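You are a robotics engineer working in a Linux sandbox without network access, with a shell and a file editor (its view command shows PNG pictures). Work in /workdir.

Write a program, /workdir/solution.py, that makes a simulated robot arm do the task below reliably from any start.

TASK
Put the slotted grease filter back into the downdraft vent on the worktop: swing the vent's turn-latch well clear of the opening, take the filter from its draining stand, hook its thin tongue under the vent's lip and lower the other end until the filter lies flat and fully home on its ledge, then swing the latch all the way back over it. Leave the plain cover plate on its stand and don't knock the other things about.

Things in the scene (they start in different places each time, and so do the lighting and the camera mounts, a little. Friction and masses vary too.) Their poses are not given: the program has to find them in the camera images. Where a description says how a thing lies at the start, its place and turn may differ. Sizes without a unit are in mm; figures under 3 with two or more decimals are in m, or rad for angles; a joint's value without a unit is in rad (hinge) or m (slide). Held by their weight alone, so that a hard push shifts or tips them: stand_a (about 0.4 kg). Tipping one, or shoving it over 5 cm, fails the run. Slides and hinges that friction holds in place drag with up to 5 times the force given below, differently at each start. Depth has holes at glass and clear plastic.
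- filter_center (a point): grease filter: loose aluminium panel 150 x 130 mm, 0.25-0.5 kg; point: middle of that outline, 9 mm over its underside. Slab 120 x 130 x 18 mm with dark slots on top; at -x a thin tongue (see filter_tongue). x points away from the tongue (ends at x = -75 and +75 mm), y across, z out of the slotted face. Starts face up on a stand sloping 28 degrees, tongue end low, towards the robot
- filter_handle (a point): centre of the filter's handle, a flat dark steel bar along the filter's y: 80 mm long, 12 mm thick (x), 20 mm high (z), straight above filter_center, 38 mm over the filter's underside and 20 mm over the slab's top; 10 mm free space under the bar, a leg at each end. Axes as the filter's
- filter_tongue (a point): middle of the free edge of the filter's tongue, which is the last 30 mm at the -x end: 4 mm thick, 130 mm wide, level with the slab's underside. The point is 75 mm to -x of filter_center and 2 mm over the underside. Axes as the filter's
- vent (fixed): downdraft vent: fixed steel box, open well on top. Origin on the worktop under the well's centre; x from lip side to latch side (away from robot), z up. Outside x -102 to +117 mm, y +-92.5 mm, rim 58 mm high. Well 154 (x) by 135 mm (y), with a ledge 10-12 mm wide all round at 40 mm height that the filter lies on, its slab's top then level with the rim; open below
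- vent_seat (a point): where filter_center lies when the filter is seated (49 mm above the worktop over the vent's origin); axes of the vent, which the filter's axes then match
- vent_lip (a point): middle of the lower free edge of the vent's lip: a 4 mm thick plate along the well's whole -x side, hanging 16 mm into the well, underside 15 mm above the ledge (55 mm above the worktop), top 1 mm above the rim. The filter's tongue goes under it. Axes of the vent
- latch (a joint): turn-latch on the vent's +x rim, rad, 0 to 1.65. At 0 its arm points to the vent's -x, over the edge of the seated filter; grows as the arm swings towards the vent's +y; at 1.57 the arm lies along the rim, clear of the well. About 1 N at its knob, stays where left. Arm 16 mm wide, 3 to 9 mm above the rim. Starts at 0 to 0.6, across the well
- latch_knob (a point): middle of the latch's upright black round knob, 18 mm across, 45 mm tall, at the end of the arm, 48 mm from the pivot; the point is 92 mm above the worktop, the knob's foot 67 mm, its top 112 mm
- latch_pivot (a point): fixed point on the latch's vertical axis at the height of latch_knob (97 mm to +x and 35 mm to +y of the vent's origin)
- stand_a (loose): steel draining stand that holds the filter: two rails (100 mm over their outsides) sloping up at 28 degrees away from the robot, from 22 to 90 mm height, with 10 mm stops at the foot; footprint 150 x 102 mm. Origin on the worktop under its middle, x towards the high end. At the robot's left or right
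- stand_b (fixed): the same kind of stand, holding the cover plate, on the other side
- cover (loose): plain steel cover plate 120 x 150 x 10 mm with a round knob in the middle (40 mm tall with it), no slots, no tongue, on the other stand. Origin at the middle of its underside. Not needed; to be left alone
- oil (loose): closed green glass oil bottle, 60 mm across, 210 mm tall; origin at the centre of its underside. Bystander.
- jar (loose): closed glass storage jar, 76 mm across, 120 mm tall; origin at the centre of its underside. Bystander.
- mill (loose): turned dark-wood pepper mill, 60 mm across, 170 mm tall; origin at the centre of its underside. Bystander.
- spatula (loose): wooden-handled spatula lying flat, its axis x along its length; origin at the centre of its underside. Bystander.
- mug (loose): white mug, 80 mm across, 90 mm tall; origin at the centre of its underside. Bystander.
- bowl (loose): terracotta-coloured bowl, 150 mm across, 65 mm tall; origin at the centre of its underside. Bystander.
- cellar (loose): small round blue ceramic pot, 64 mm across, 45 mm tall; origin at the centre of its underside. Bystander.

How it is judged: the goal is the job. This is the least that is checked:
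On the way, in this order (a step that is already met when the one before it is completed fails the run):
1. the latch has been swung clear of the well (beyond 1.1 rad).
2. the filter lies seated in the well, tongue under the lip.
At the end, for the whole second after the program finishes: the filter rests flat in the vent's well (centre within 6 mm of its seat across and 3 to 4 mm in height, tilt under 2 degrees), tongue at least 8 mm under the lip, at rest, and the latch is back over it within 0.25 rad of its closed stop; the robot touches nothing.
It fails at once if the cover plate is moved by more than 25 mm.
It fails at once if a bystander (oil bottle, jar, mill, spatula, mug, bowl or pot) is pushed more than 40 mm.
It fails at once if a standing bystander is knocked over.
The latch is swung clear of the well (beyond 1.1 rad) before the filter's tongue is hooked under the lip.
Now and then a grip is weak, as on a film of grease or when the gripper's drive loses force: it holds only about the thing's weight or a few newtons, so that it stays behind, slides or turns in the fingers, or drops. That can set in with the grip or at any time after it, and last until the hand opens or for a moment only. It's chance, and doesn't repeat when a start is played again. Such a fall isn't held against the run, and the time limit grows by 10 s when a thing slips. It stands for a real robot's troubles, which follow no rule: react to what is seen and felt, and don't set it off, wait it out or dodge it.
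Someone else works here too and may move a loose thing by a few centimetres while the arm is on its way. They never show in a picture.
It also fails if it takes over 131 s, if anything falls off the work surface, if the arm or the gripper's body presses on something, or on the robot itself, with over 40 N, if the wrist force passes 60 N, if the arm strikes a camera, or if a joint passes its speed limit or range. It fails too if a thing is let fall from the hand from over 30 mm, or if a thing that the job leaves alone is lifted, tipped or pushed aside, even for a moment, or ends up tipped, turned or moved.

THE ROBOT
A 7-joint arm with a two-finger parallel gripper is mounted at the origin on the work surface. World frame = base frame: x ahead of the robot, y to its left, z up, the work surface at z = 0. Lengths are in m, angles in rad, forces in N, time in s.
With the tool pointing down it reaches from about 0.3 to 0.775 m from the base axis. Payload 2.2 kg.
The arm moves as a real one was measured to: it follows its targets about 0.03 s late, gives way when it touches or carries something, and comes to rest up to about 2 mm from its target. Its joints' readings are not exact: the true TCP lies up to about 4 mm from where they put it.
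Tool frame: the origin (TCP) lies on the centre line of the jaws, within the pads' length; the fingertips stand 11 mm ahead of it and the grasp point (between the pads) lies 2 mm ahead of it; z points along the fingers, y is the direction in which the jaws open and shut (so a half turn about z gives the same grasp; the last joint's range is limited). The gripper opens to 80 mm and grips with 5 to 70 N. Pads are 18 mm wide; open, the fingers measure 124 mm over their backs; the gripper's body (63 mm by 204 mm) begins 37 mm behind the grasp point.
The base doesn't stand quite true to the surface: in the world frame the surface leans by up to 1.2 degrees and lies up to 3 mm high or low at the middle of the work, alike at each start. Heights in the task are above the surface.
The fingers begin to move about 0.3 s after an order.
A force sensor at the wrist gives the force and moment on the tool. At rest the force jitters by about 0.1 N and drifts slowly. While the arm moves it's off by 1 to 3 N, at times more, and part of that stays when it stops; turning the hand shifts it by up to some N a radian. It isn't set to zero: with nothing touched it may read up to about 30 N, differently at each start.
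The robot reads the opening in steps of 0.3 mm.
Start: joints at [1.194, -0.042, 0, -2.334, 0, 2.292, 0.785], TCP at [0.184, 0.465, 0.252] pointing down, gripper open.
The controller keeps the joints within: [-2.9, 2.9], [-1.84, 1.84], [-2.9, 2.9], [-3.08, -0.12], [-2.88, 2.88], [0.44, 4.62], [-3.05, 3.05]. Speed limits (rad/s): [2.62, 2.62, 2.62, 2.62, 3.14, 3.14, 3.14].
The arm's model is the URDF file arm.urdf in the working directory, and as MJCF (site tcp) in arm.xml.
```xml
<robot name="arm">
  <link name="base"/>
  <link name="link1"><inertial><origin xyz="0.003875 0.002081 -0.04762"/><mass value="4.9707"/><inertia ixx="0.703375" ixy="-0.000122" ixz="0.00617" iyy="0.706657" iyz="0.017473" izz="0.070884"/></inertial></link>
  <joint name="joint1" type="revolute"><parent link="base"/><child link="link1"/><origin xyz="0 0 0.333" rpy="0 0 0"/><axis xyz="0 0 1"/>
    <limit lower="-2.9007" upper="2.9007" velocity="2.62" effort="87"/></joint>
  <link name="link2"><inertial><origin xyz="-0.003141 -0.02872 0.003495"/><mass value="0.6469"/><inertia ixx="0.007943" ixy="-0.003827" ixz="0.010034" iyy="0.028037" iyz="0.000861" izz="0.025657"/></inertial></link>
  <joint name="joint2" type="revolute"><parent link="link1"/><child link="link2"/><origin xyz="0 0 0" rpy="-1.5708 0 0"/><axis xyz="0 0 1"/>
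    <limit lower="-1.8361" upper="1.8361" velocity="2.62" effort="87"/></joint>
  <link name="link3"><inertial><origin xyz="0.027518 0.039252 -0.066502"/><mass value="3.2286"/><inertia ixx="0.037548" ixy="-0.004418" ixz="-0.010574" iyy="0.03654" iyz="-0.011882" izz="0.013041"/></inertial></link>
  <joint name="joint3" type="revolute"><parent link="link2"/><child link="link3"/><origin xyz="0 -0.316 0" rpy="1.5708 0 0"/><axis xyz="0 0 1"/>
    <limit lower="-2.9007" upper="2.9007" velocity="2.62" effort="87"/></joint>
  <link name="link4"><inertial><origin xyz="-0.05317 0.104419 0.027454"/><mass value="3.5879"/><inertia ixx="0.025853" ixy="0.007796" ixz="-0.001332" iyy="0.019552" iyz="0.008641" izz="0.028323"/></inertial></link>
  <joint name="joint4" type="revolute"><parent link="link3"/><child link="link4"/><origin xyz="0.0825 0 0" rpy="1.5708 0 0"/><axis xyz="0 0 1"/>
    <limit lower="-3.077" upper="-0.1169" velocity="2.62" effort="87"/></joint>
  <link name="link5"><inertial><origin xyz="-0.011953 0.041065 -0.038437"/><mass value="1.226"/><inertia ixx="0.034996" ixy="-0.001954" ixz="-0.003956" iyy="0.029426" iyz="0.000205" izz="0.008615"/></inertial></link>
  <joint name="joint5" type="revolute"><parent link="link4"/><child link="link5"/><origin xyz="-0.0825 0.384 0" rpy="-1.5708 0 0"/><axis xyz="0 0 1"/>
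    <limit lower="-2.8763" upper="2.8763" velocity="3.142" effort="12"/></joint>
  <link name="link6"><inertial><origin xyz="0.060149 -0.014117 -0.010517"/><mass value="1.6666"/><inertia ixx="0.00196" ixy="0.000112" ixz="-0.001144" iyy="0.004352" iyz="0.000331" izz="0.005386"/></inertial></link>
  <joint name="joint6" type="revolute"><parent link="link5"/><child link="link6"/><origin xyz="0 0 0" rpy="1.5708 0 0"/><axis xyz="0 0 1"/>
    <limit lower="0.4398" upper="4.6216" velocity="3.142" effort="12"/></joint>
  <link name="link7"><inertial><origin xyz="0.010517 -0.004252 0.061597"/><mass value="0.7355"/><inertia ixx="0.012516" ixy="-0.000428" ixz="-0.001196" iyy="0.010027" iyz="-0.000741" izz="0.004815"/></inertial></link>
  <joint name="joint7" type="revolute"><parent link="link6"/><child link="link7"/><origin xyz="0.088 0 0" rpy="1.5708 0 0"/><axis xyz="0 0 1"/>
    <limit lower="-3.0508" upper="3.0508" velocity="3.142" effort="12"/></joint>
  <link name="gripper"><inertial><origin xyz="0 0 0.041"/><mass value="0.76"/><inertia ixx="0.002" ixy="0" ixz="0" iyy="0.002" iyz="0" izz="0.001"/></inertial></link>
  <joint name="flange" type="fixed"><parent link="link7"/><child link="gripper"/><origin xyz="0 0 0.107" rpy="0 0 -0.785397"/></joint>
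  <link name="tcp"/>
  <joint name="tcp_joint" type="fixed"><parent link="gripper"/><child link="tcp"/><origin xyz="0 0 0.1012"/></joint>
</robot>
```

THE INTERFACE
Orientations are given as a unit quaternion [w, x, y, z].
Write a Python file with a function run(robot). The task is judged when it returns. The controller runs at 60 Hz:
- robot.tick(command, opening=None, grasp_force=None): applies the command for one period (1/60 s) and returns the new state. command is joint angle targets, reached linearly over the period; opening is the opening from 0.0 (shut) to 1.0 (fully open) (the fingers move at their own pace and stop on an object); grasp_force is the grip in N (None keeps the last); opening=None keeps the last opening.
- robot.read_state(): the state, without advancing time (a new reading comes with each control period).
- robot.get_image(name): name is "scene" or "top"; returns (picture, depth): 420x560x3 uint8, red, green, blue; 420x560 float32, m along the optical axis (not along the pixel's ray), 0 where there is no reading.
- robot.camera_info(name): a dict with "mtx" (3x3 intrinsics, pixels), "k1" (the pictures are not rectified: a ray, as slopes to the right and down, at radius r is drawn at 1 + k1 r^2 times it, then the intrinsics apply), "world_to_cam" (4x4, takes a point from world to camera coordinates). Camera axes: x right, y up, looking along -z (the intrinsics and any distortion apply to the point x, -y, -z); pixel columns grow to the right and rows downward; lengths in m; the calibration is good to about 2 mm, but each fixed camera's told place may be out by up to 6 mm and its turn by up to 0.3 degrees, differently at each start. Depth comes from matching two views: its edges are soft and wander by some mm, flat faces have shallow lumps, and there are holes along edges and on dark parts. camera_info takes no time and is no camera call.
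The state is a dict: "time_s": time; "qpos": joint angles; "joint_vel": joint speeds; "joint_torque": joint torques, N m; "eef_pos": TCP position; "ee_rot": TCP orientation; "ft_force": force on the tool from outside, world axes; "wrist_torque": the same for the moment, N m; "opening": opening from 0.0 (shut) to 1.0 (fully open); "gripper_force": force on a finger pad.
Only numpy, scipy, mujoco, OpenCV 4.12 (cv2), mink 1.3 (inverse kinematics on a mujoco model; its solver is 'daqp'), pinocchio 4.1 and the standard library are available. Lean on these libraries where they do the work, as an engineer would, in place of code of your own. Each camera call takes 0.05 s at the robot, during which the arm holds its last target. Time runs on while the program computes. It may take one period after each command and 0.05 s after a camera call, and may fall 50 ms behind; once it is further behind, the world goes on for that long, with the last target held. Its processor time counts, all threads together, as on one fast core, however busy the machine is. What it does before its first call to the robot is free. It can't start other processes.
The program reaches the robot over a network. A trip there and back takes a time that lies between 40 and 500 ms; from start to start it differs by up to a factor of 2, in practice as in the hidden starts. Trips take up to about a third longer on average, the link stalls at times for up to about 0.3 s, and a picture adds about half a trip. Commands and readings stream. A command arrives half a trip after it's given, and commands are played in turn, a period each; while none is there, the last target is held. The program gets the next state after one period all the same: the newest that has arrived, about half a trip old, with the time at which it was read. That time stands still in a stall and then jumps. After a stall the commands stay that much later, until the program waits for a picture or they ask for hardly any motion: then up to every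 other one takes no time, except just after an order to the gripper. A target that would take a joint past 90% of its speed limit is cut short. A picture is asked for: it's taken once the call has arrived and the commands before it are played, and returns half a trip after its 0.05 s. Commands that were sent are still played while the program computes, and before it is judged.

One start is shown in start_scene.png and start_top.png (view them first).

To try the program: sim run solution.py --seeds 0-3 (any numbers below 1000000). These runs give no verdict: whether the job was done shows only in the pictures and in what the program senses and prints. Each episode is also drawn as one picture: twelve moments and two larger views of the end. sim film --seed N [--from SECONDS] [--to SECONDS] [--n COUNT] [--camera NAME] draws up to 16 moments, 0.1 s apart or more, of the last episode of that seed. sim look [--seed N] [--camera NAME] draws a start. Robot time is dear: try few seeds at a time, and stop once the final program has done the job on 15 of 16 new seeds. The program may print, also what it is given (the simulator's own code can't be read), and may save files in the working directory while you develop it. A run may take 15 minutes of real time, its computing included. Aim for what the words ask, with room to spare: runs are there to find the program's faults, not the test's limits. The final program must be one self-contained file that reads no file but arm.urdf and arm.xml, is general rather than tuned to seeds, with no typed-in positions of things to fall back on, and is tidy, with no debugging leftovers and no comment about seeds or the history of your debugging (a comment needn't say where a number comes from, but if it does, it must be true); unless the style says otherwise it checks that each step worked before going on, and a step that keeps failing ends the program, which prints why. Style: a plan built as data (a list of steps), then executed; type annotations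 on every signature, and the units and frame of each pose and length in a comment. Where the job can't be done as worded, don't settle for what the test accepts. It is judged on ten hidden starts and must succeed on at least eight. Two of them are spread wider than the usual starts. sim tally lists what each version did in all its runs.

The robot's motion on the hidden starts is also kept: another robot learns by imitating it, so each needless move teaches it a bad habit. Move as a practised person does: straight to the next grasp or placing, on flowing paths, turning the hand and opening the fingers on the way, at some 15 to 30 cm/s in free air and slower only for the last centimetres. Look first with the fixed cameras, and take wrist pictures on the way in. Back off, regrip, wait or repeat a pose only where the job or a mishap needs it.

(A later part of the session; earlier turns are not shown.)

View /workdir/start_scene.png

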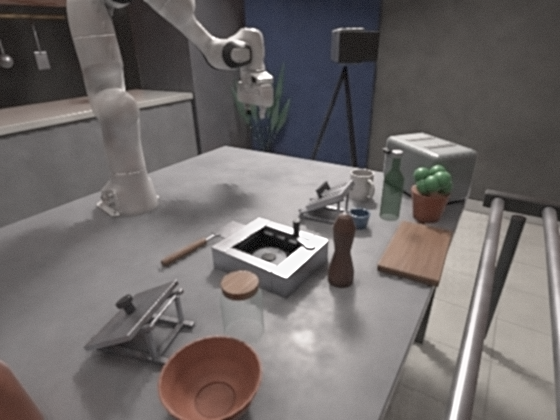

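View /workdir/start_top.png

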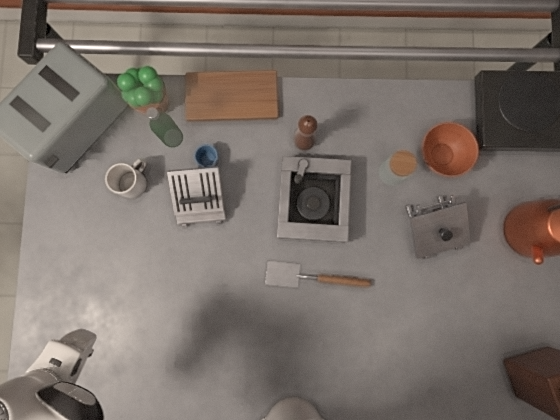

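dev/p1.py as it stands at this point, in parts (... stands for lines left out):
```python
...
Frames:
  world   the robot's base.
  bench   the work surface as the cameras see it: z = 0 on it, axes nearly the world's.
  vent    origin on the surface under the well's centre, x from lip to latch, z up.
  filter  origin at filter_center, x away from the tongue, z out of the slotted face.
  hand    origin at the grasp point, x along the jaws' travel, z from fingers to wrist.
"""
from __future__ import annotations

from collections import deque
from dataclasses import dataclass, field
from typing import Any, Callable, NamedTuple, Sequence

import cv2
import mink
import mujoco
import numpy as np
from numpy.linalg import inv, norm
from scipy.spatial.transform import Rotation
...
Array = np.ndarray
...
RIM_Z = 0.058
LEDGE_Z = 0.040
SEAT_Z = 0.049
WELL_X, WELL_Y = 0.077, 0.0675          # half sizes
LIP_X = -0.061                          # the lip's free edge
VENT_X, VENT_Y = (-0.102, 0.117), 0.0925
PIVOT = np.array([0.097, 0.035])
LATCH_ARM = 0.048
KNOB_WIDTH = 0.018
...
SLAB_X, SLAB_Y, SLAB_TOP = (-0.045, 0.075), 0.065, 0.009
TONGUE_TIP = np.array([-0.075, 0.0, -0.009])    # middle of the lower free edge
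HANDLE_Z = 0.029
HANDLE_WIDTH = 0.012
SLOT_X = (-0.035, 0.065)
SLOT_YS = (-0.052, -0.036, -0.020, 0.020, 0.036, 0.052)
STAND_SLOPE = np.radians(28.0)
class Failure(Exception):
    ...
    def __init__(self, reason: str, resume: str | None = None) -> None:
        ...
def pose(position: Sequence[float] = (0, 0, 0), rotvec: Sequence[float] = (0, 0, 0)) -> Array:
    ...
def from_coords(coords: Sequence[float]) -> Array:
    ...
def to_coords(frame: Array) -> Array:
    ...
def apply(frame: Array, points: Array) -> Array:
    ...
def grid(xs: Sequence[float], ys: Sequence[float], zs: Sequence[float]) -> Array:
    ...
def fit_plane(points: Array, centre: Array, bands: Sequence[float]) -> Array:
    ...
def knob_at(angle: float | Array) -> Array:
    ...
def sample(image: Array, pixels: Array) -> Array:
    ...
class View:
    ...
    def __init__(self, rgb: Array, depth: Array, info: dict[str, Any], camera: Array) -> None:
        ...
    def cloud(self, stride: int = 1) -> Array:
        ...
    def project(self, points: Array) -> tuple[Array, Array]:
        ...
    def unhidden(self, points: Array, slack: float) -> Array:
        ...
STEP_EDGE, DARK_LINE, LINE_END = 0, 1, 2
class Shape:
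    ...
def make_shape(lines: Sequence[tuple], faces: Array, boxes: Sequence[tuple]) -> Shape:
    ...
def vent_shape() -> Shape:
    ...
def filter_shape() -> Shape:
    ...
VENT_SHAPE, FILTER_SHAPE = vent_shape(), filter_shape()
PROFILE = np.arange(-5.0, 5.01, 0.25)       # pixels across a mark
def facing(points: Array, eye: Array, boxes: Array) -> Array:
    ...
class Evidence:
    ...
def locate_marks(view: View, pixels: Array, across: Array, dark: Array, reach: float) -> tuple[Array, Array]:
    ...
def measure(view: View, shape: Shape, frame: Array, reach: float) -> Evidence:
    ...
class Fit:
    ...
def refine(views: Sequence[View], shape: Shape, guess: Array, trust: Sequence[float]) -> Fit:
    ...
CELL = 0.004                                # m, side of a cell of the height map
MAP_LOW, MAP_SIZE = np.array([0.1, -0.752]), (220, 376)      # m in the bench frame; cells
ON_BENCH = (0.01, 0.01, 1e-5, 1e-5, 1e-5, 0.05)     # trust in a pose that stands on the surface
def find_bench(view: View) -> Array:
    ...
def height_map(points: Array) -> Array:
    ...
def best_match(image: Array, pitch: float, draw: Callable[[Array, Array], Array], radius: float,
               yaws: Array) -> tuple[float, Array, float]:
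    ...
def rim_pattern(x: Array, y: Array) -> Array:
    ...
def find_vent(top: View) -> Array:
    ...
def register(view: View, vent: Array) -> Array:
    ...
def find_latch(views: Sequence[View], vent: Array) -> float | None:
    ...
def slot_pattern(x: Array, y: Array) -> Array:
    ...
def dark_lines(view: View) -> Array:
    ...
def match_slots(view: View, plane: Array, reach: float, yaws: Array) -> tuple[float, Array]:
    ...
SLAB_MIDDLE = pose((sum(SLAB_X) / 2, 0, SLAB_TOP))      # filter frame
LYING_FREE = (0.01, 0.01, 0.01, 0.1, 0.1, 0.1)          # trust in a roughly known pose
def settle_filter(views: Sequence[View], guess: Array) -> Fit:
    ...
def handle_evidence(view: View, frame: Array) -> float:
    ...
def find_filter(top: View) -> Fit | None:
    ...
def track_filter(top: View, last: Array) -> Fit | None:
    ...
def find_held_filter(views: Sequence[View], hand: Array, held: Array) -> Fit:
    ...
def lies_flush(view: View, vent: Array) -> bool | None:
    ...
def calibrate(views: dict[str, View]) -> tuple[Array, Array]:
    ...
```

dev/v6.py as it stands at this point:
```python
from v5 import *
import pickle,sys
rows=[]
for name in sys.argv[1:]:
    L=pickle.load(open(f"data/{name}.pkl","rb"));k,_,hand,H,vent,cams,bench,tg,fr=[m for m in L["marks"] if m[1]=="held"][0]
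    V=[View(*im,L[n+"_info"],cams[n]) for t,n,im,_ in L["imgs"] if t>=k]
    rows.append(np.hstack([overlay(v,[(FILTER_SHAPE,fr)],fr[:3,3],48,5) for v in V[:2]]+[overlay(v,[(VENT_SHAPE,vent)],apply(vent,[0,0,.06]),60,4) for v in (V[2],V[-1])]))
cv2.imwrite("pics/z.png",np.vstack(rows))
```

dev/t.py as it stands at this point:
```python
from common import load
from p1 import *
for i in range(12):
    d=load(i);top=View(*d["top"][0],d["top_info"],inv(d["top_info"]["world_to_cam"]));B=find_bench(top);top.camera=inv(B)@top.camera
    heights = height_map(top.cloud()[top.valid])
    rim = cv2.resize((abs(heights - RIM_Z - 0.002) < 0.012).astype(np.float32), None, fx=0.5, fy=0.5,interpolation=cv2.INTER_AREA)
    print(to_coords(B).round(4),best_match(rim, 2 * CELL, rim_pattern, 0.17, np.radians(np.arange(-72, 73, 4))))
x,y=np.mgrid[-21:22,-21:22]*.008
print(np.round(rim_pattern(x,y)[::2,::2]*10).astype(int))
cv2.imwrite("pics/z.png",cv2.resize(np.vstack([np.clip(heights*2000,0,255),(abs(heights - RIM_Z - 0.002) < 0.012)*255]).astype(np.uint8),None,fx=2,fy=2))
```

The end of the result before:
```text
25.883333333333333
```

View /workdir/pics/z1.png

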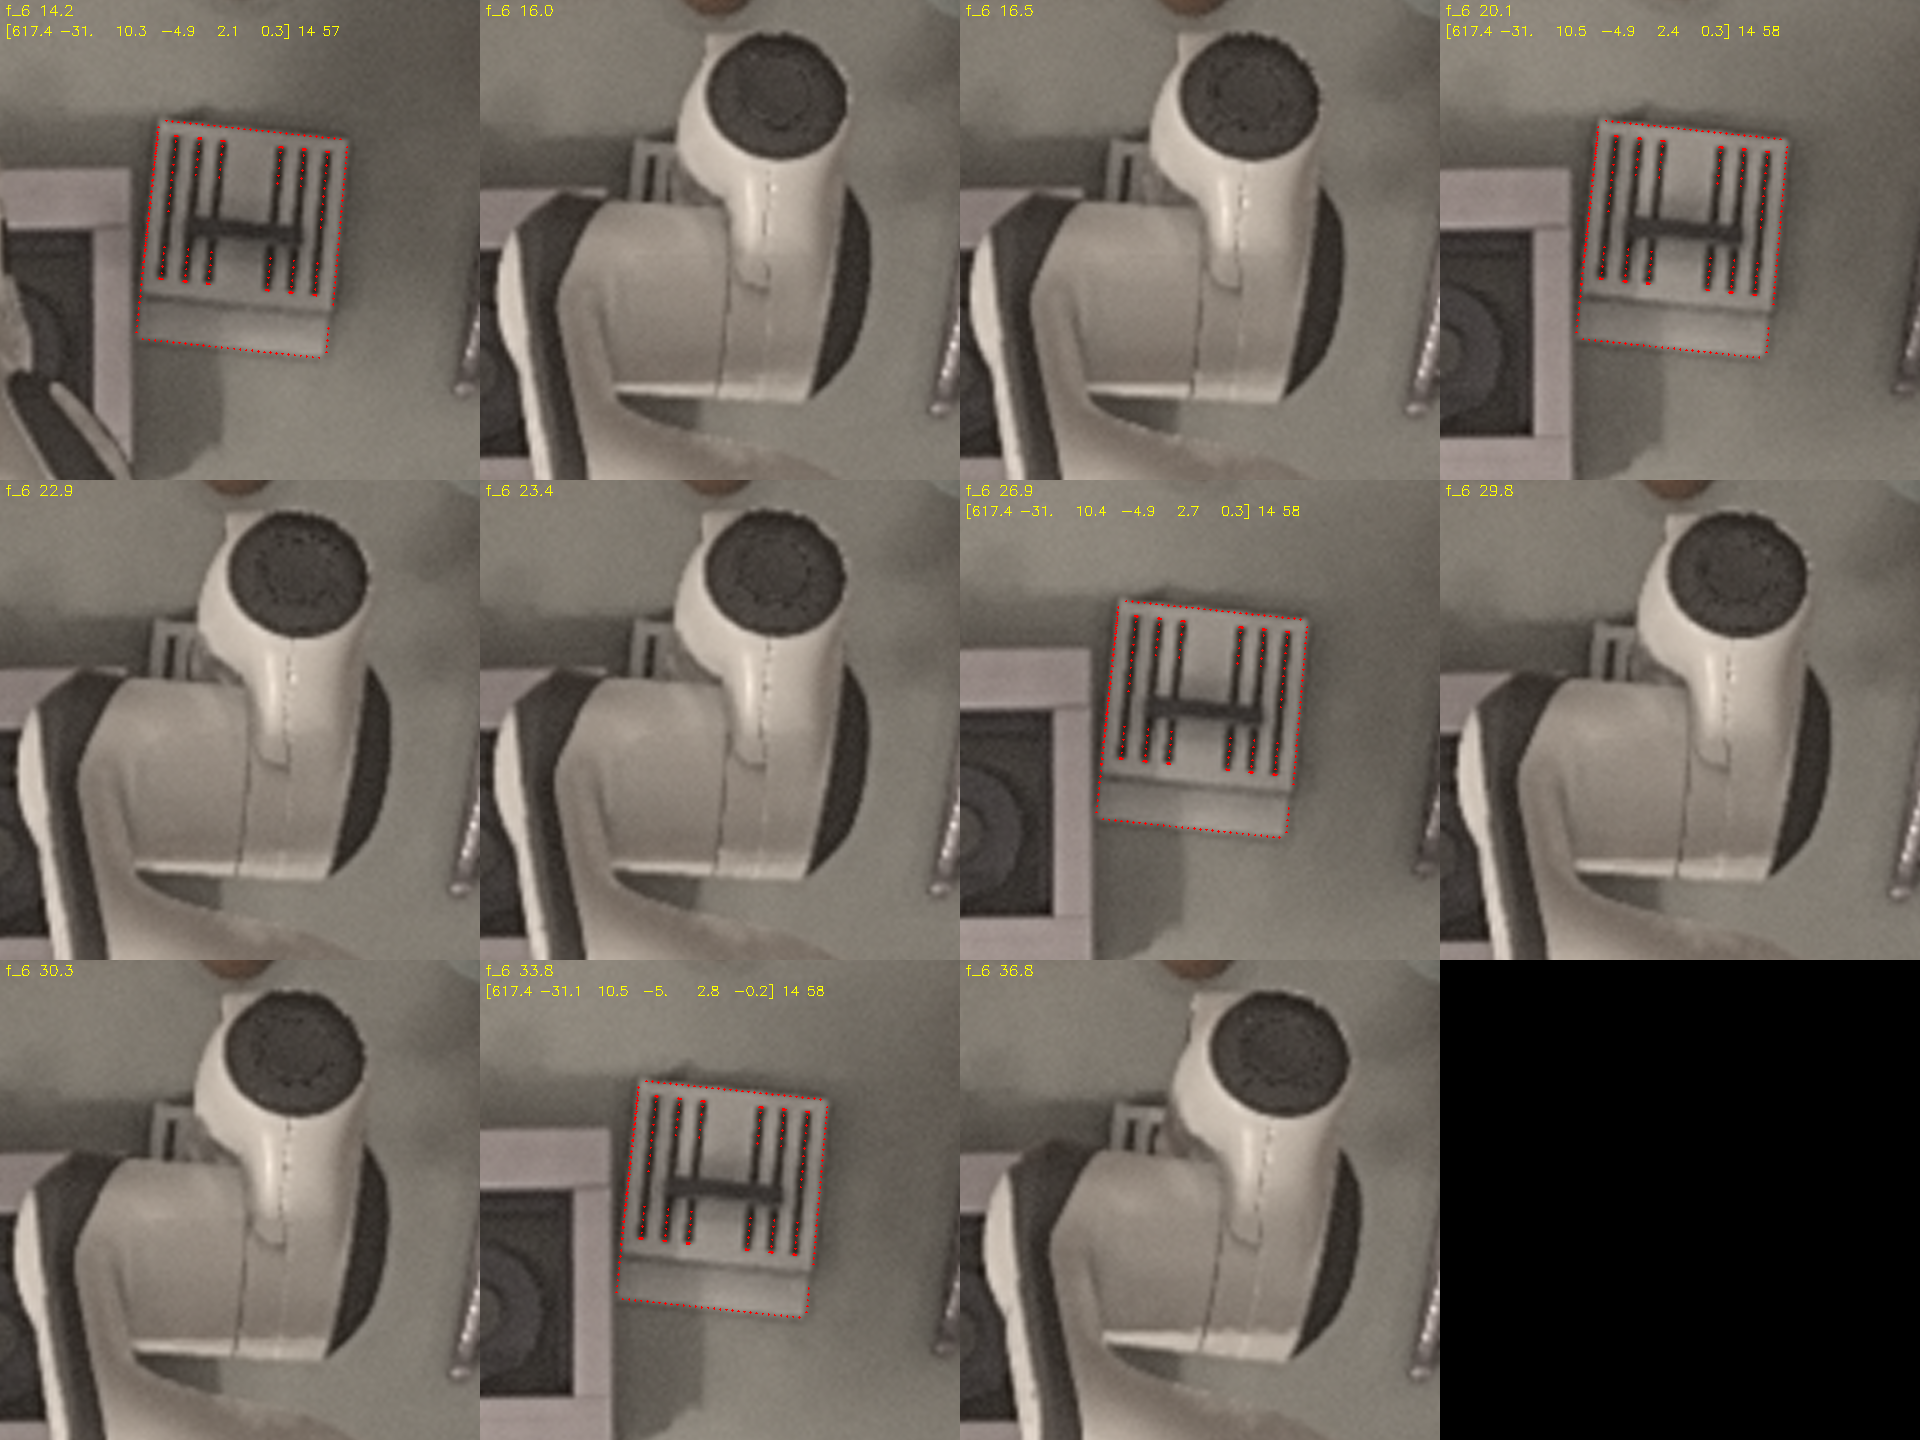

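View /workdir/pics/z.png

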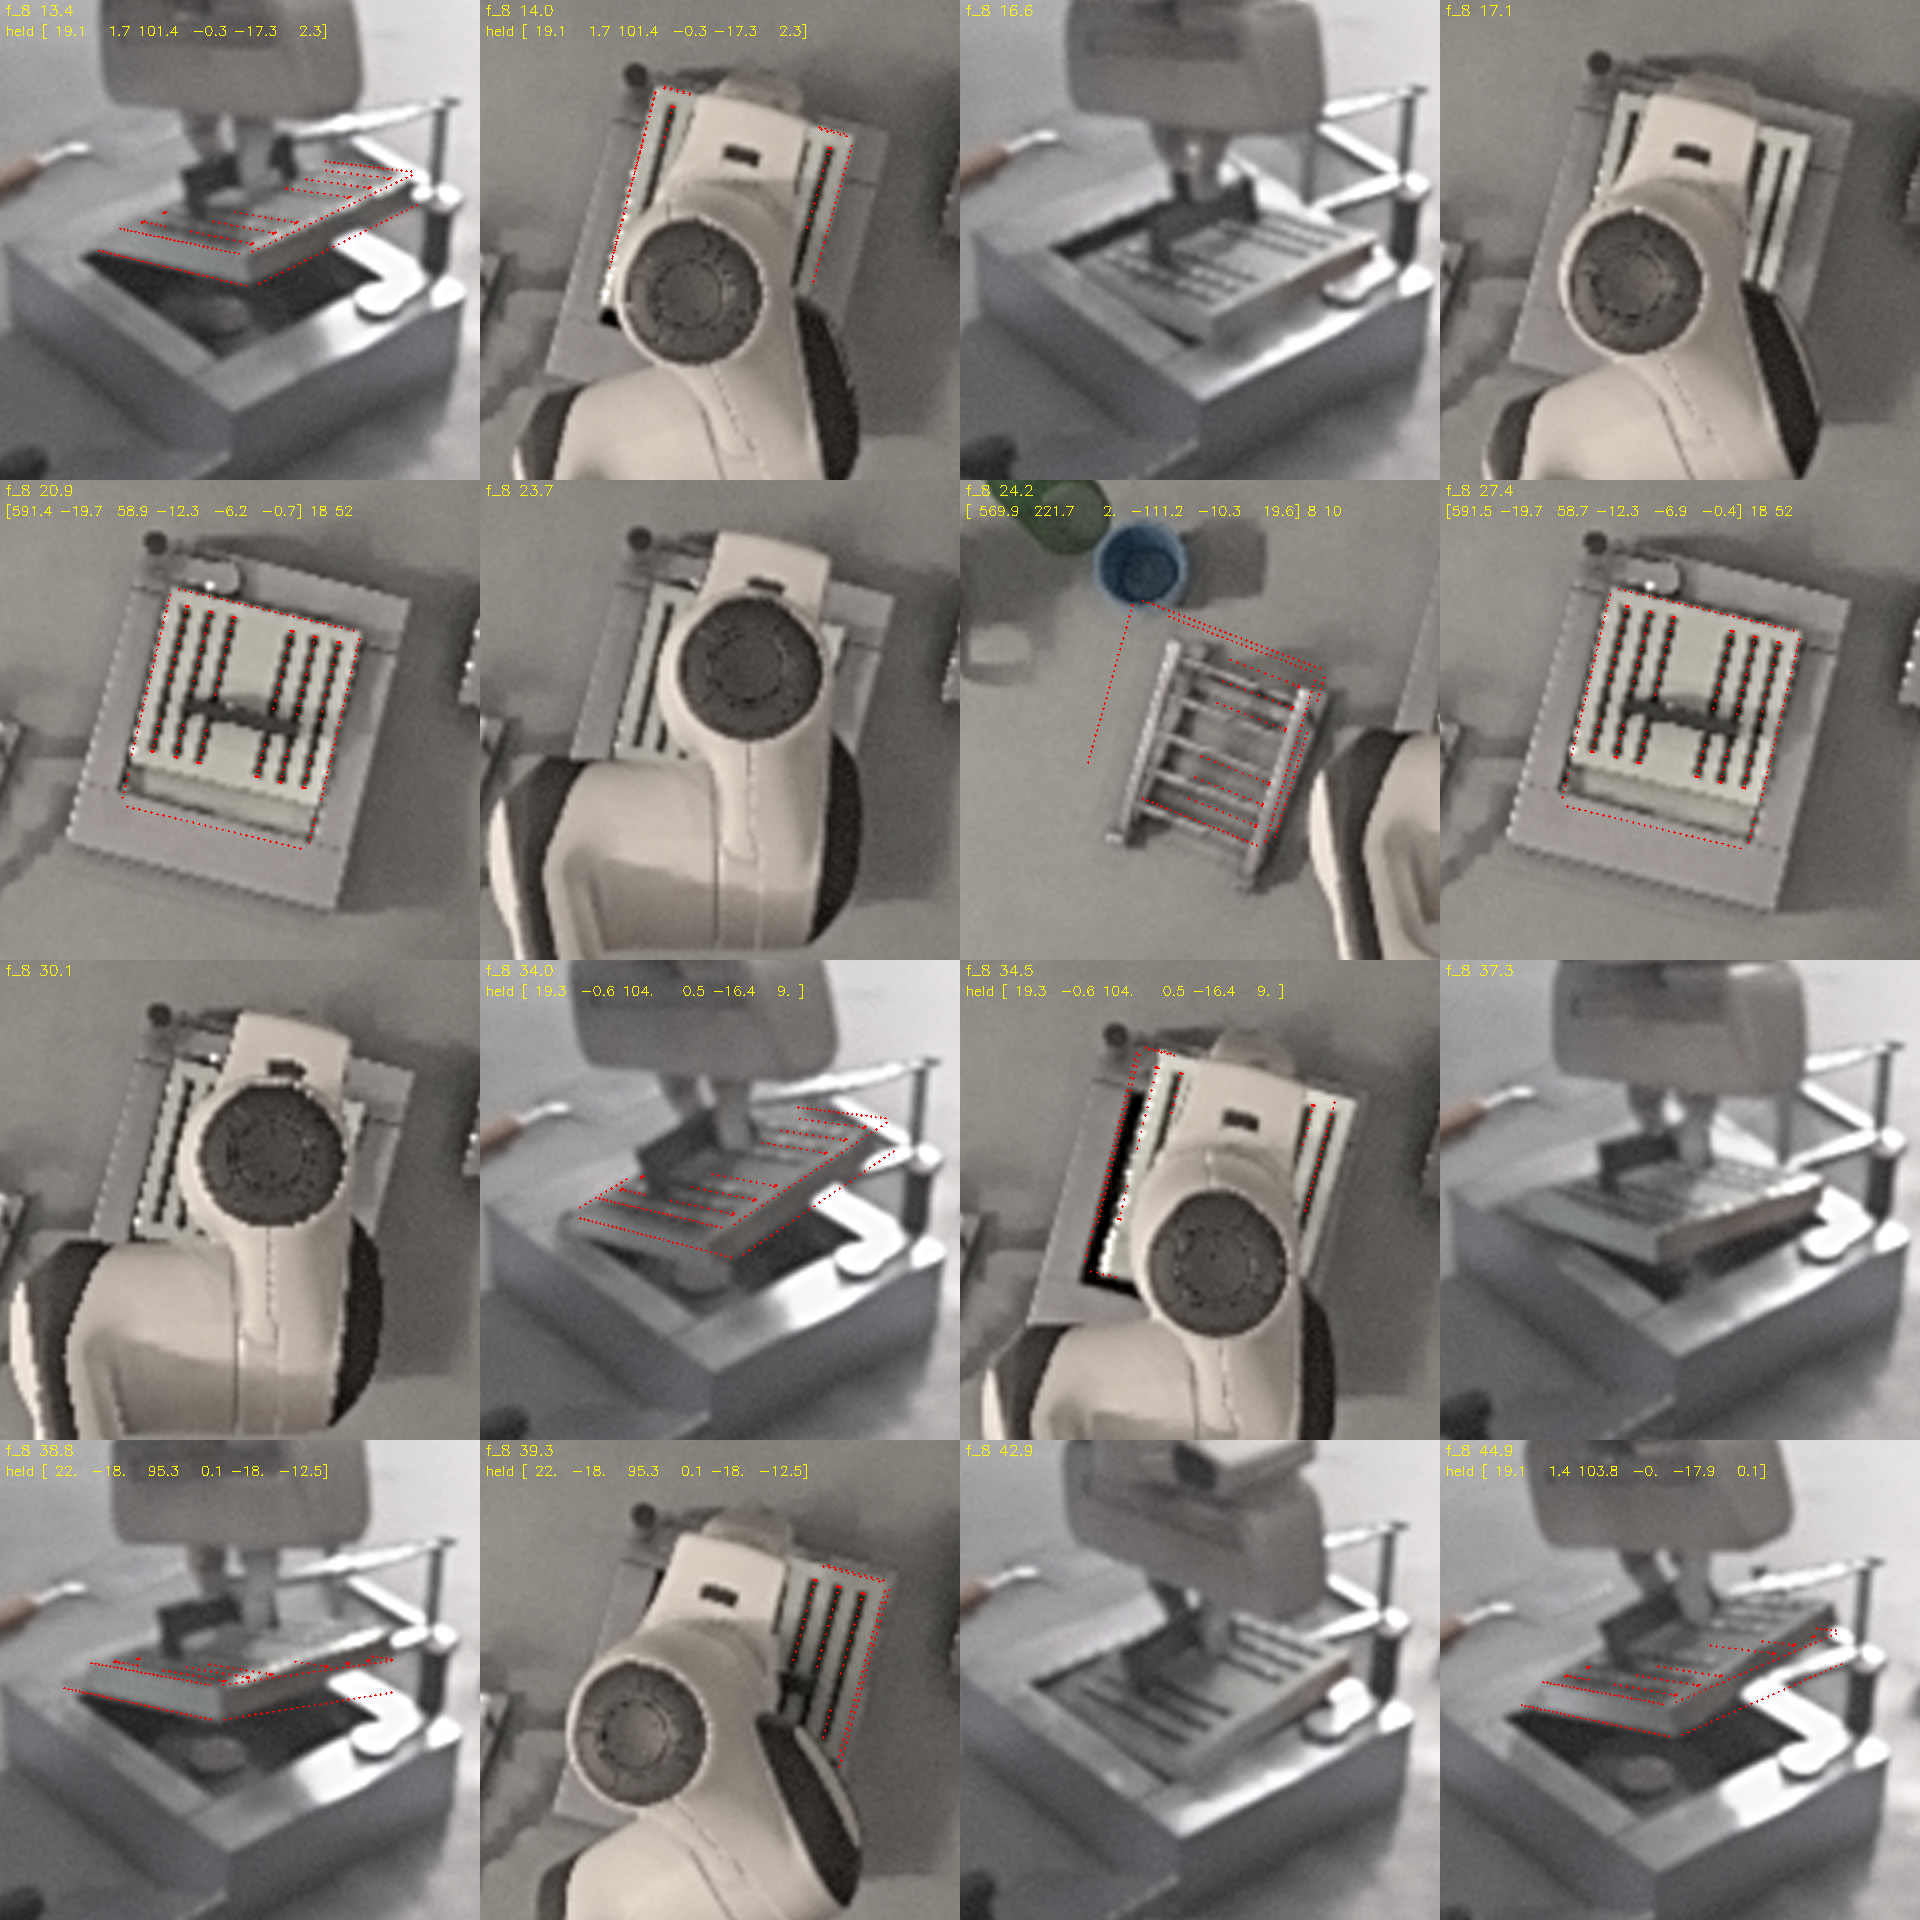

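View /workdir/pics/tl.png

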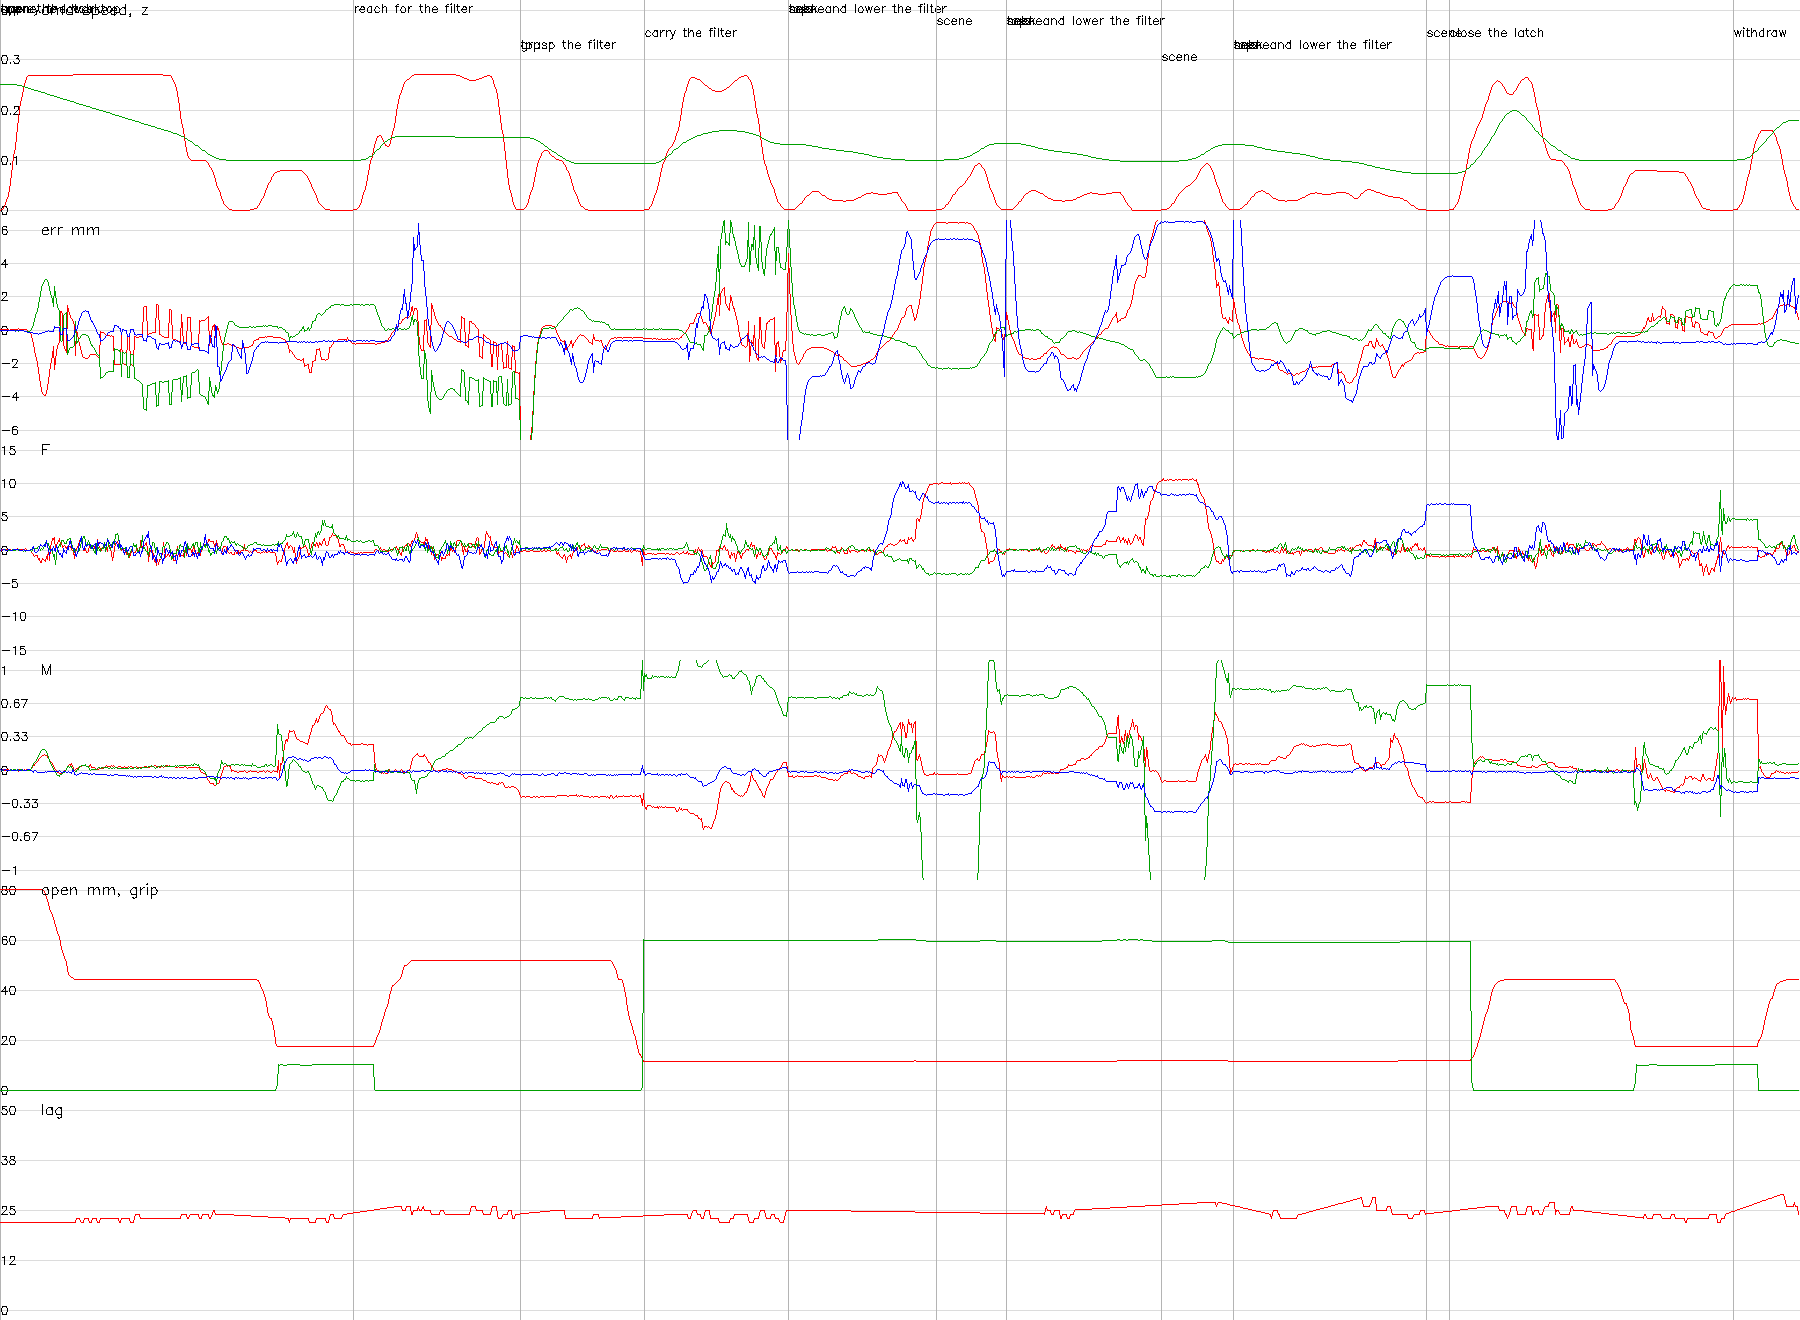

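```bash
cd /workdir; cat > dev/rp.py <<'E'
import sys,pickle,time
exec(open("dev/p1.py").read().replace("from __future__ import annotations","")+open("dev/p2.py").read()+open("dev/p3.py").read())
np.set_printoptions(precision=2,suppress=True,linewidth=220)
class R:
    def __init__(s,L): s.L=L;s.i=0
    def read_state(s): return s.L["imgs"][max(s.i-1,0)][3]
    def camera_info(s,n): return s.L[n+"_info"]
    def get_image(s,n): s.i+=1;return s.L["imgs"][s.i-1][2]
def open_log(name):
    L=pickle.load(open(f"data/{name}.pkl","rb"));r=R(L);job=Job(r,Arm(r));survey(job);return L,job
def view(L,job,i):
    t,n,im,st=L["imgs"][i];job.arm.sent.appendleft(L["ticks"][max(t-1,0)][0]);return View(*im,L[n+"_info"],job.cameras[n])
E
cat > dev/t.py <<'E'
exec(open("dev/rp.py").read())
ims=[]
for name in "f_9 f_7 b_1 b_2 b_4 b_5".split():
    L,job=open_log(name);held={m[0]:m[-1] for m in L["marks"] if m[1]=="held"}
    for i,(t,n,_,_) in enumerate(L["imgs"]):
        if n=="top" and i>1:
            v=view(L,job,i);sk=job.arm.skeleton()
            if t in held: job.obstacles.update(v,np.r_[sk,apply(held[t],FILTER_POINTS/2)],None)
            else: job.obstacles.update(v,sk,job.filter)
    im=cv2.applyColorMap(np.clip(job.obstacles.floors[0]*1100,0,255).astype(np.uint8),cv2.COLORMAP_TURBO);ims.append(cv2.resize(im,None,fx=1.7,fy=1.7)[::-1,::-1])
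    # lever of the moment: knob pushes
    T=L["ticks"];F=np.array([t[3]["ft_force"] for t in T]);M=np.array([t[3]["wrist_torque"] for t in T]);g=np.array([t[3]["gripper_force"] for t in T]);m=(g>8)&(g<14);m[len(m)//2:]=0
    F=(F-F[:10].mean(0))[m];M=(M-M[:10].mean(0))[m];print(name,(M[:,0]@F[:,1]-M[:,1]@F[:,0])/(F[:,:2]**2).sum())
cv2.imwrite("pics/z.png",np.vstack([np.hstack(ims[i:i+3]) for i in (0,3)]))
E
OMP_NUM_THREADS=1 python dev/t.py
```

View /workdir/pics/z.png

```text
f_9 0.16138550939131507
f_7 0.14152606889592928
b_1 0.1301638584418366
b_2 0.16599799696909656
b_4 0.20551431450307156
b_5 0.1861433497747379
```

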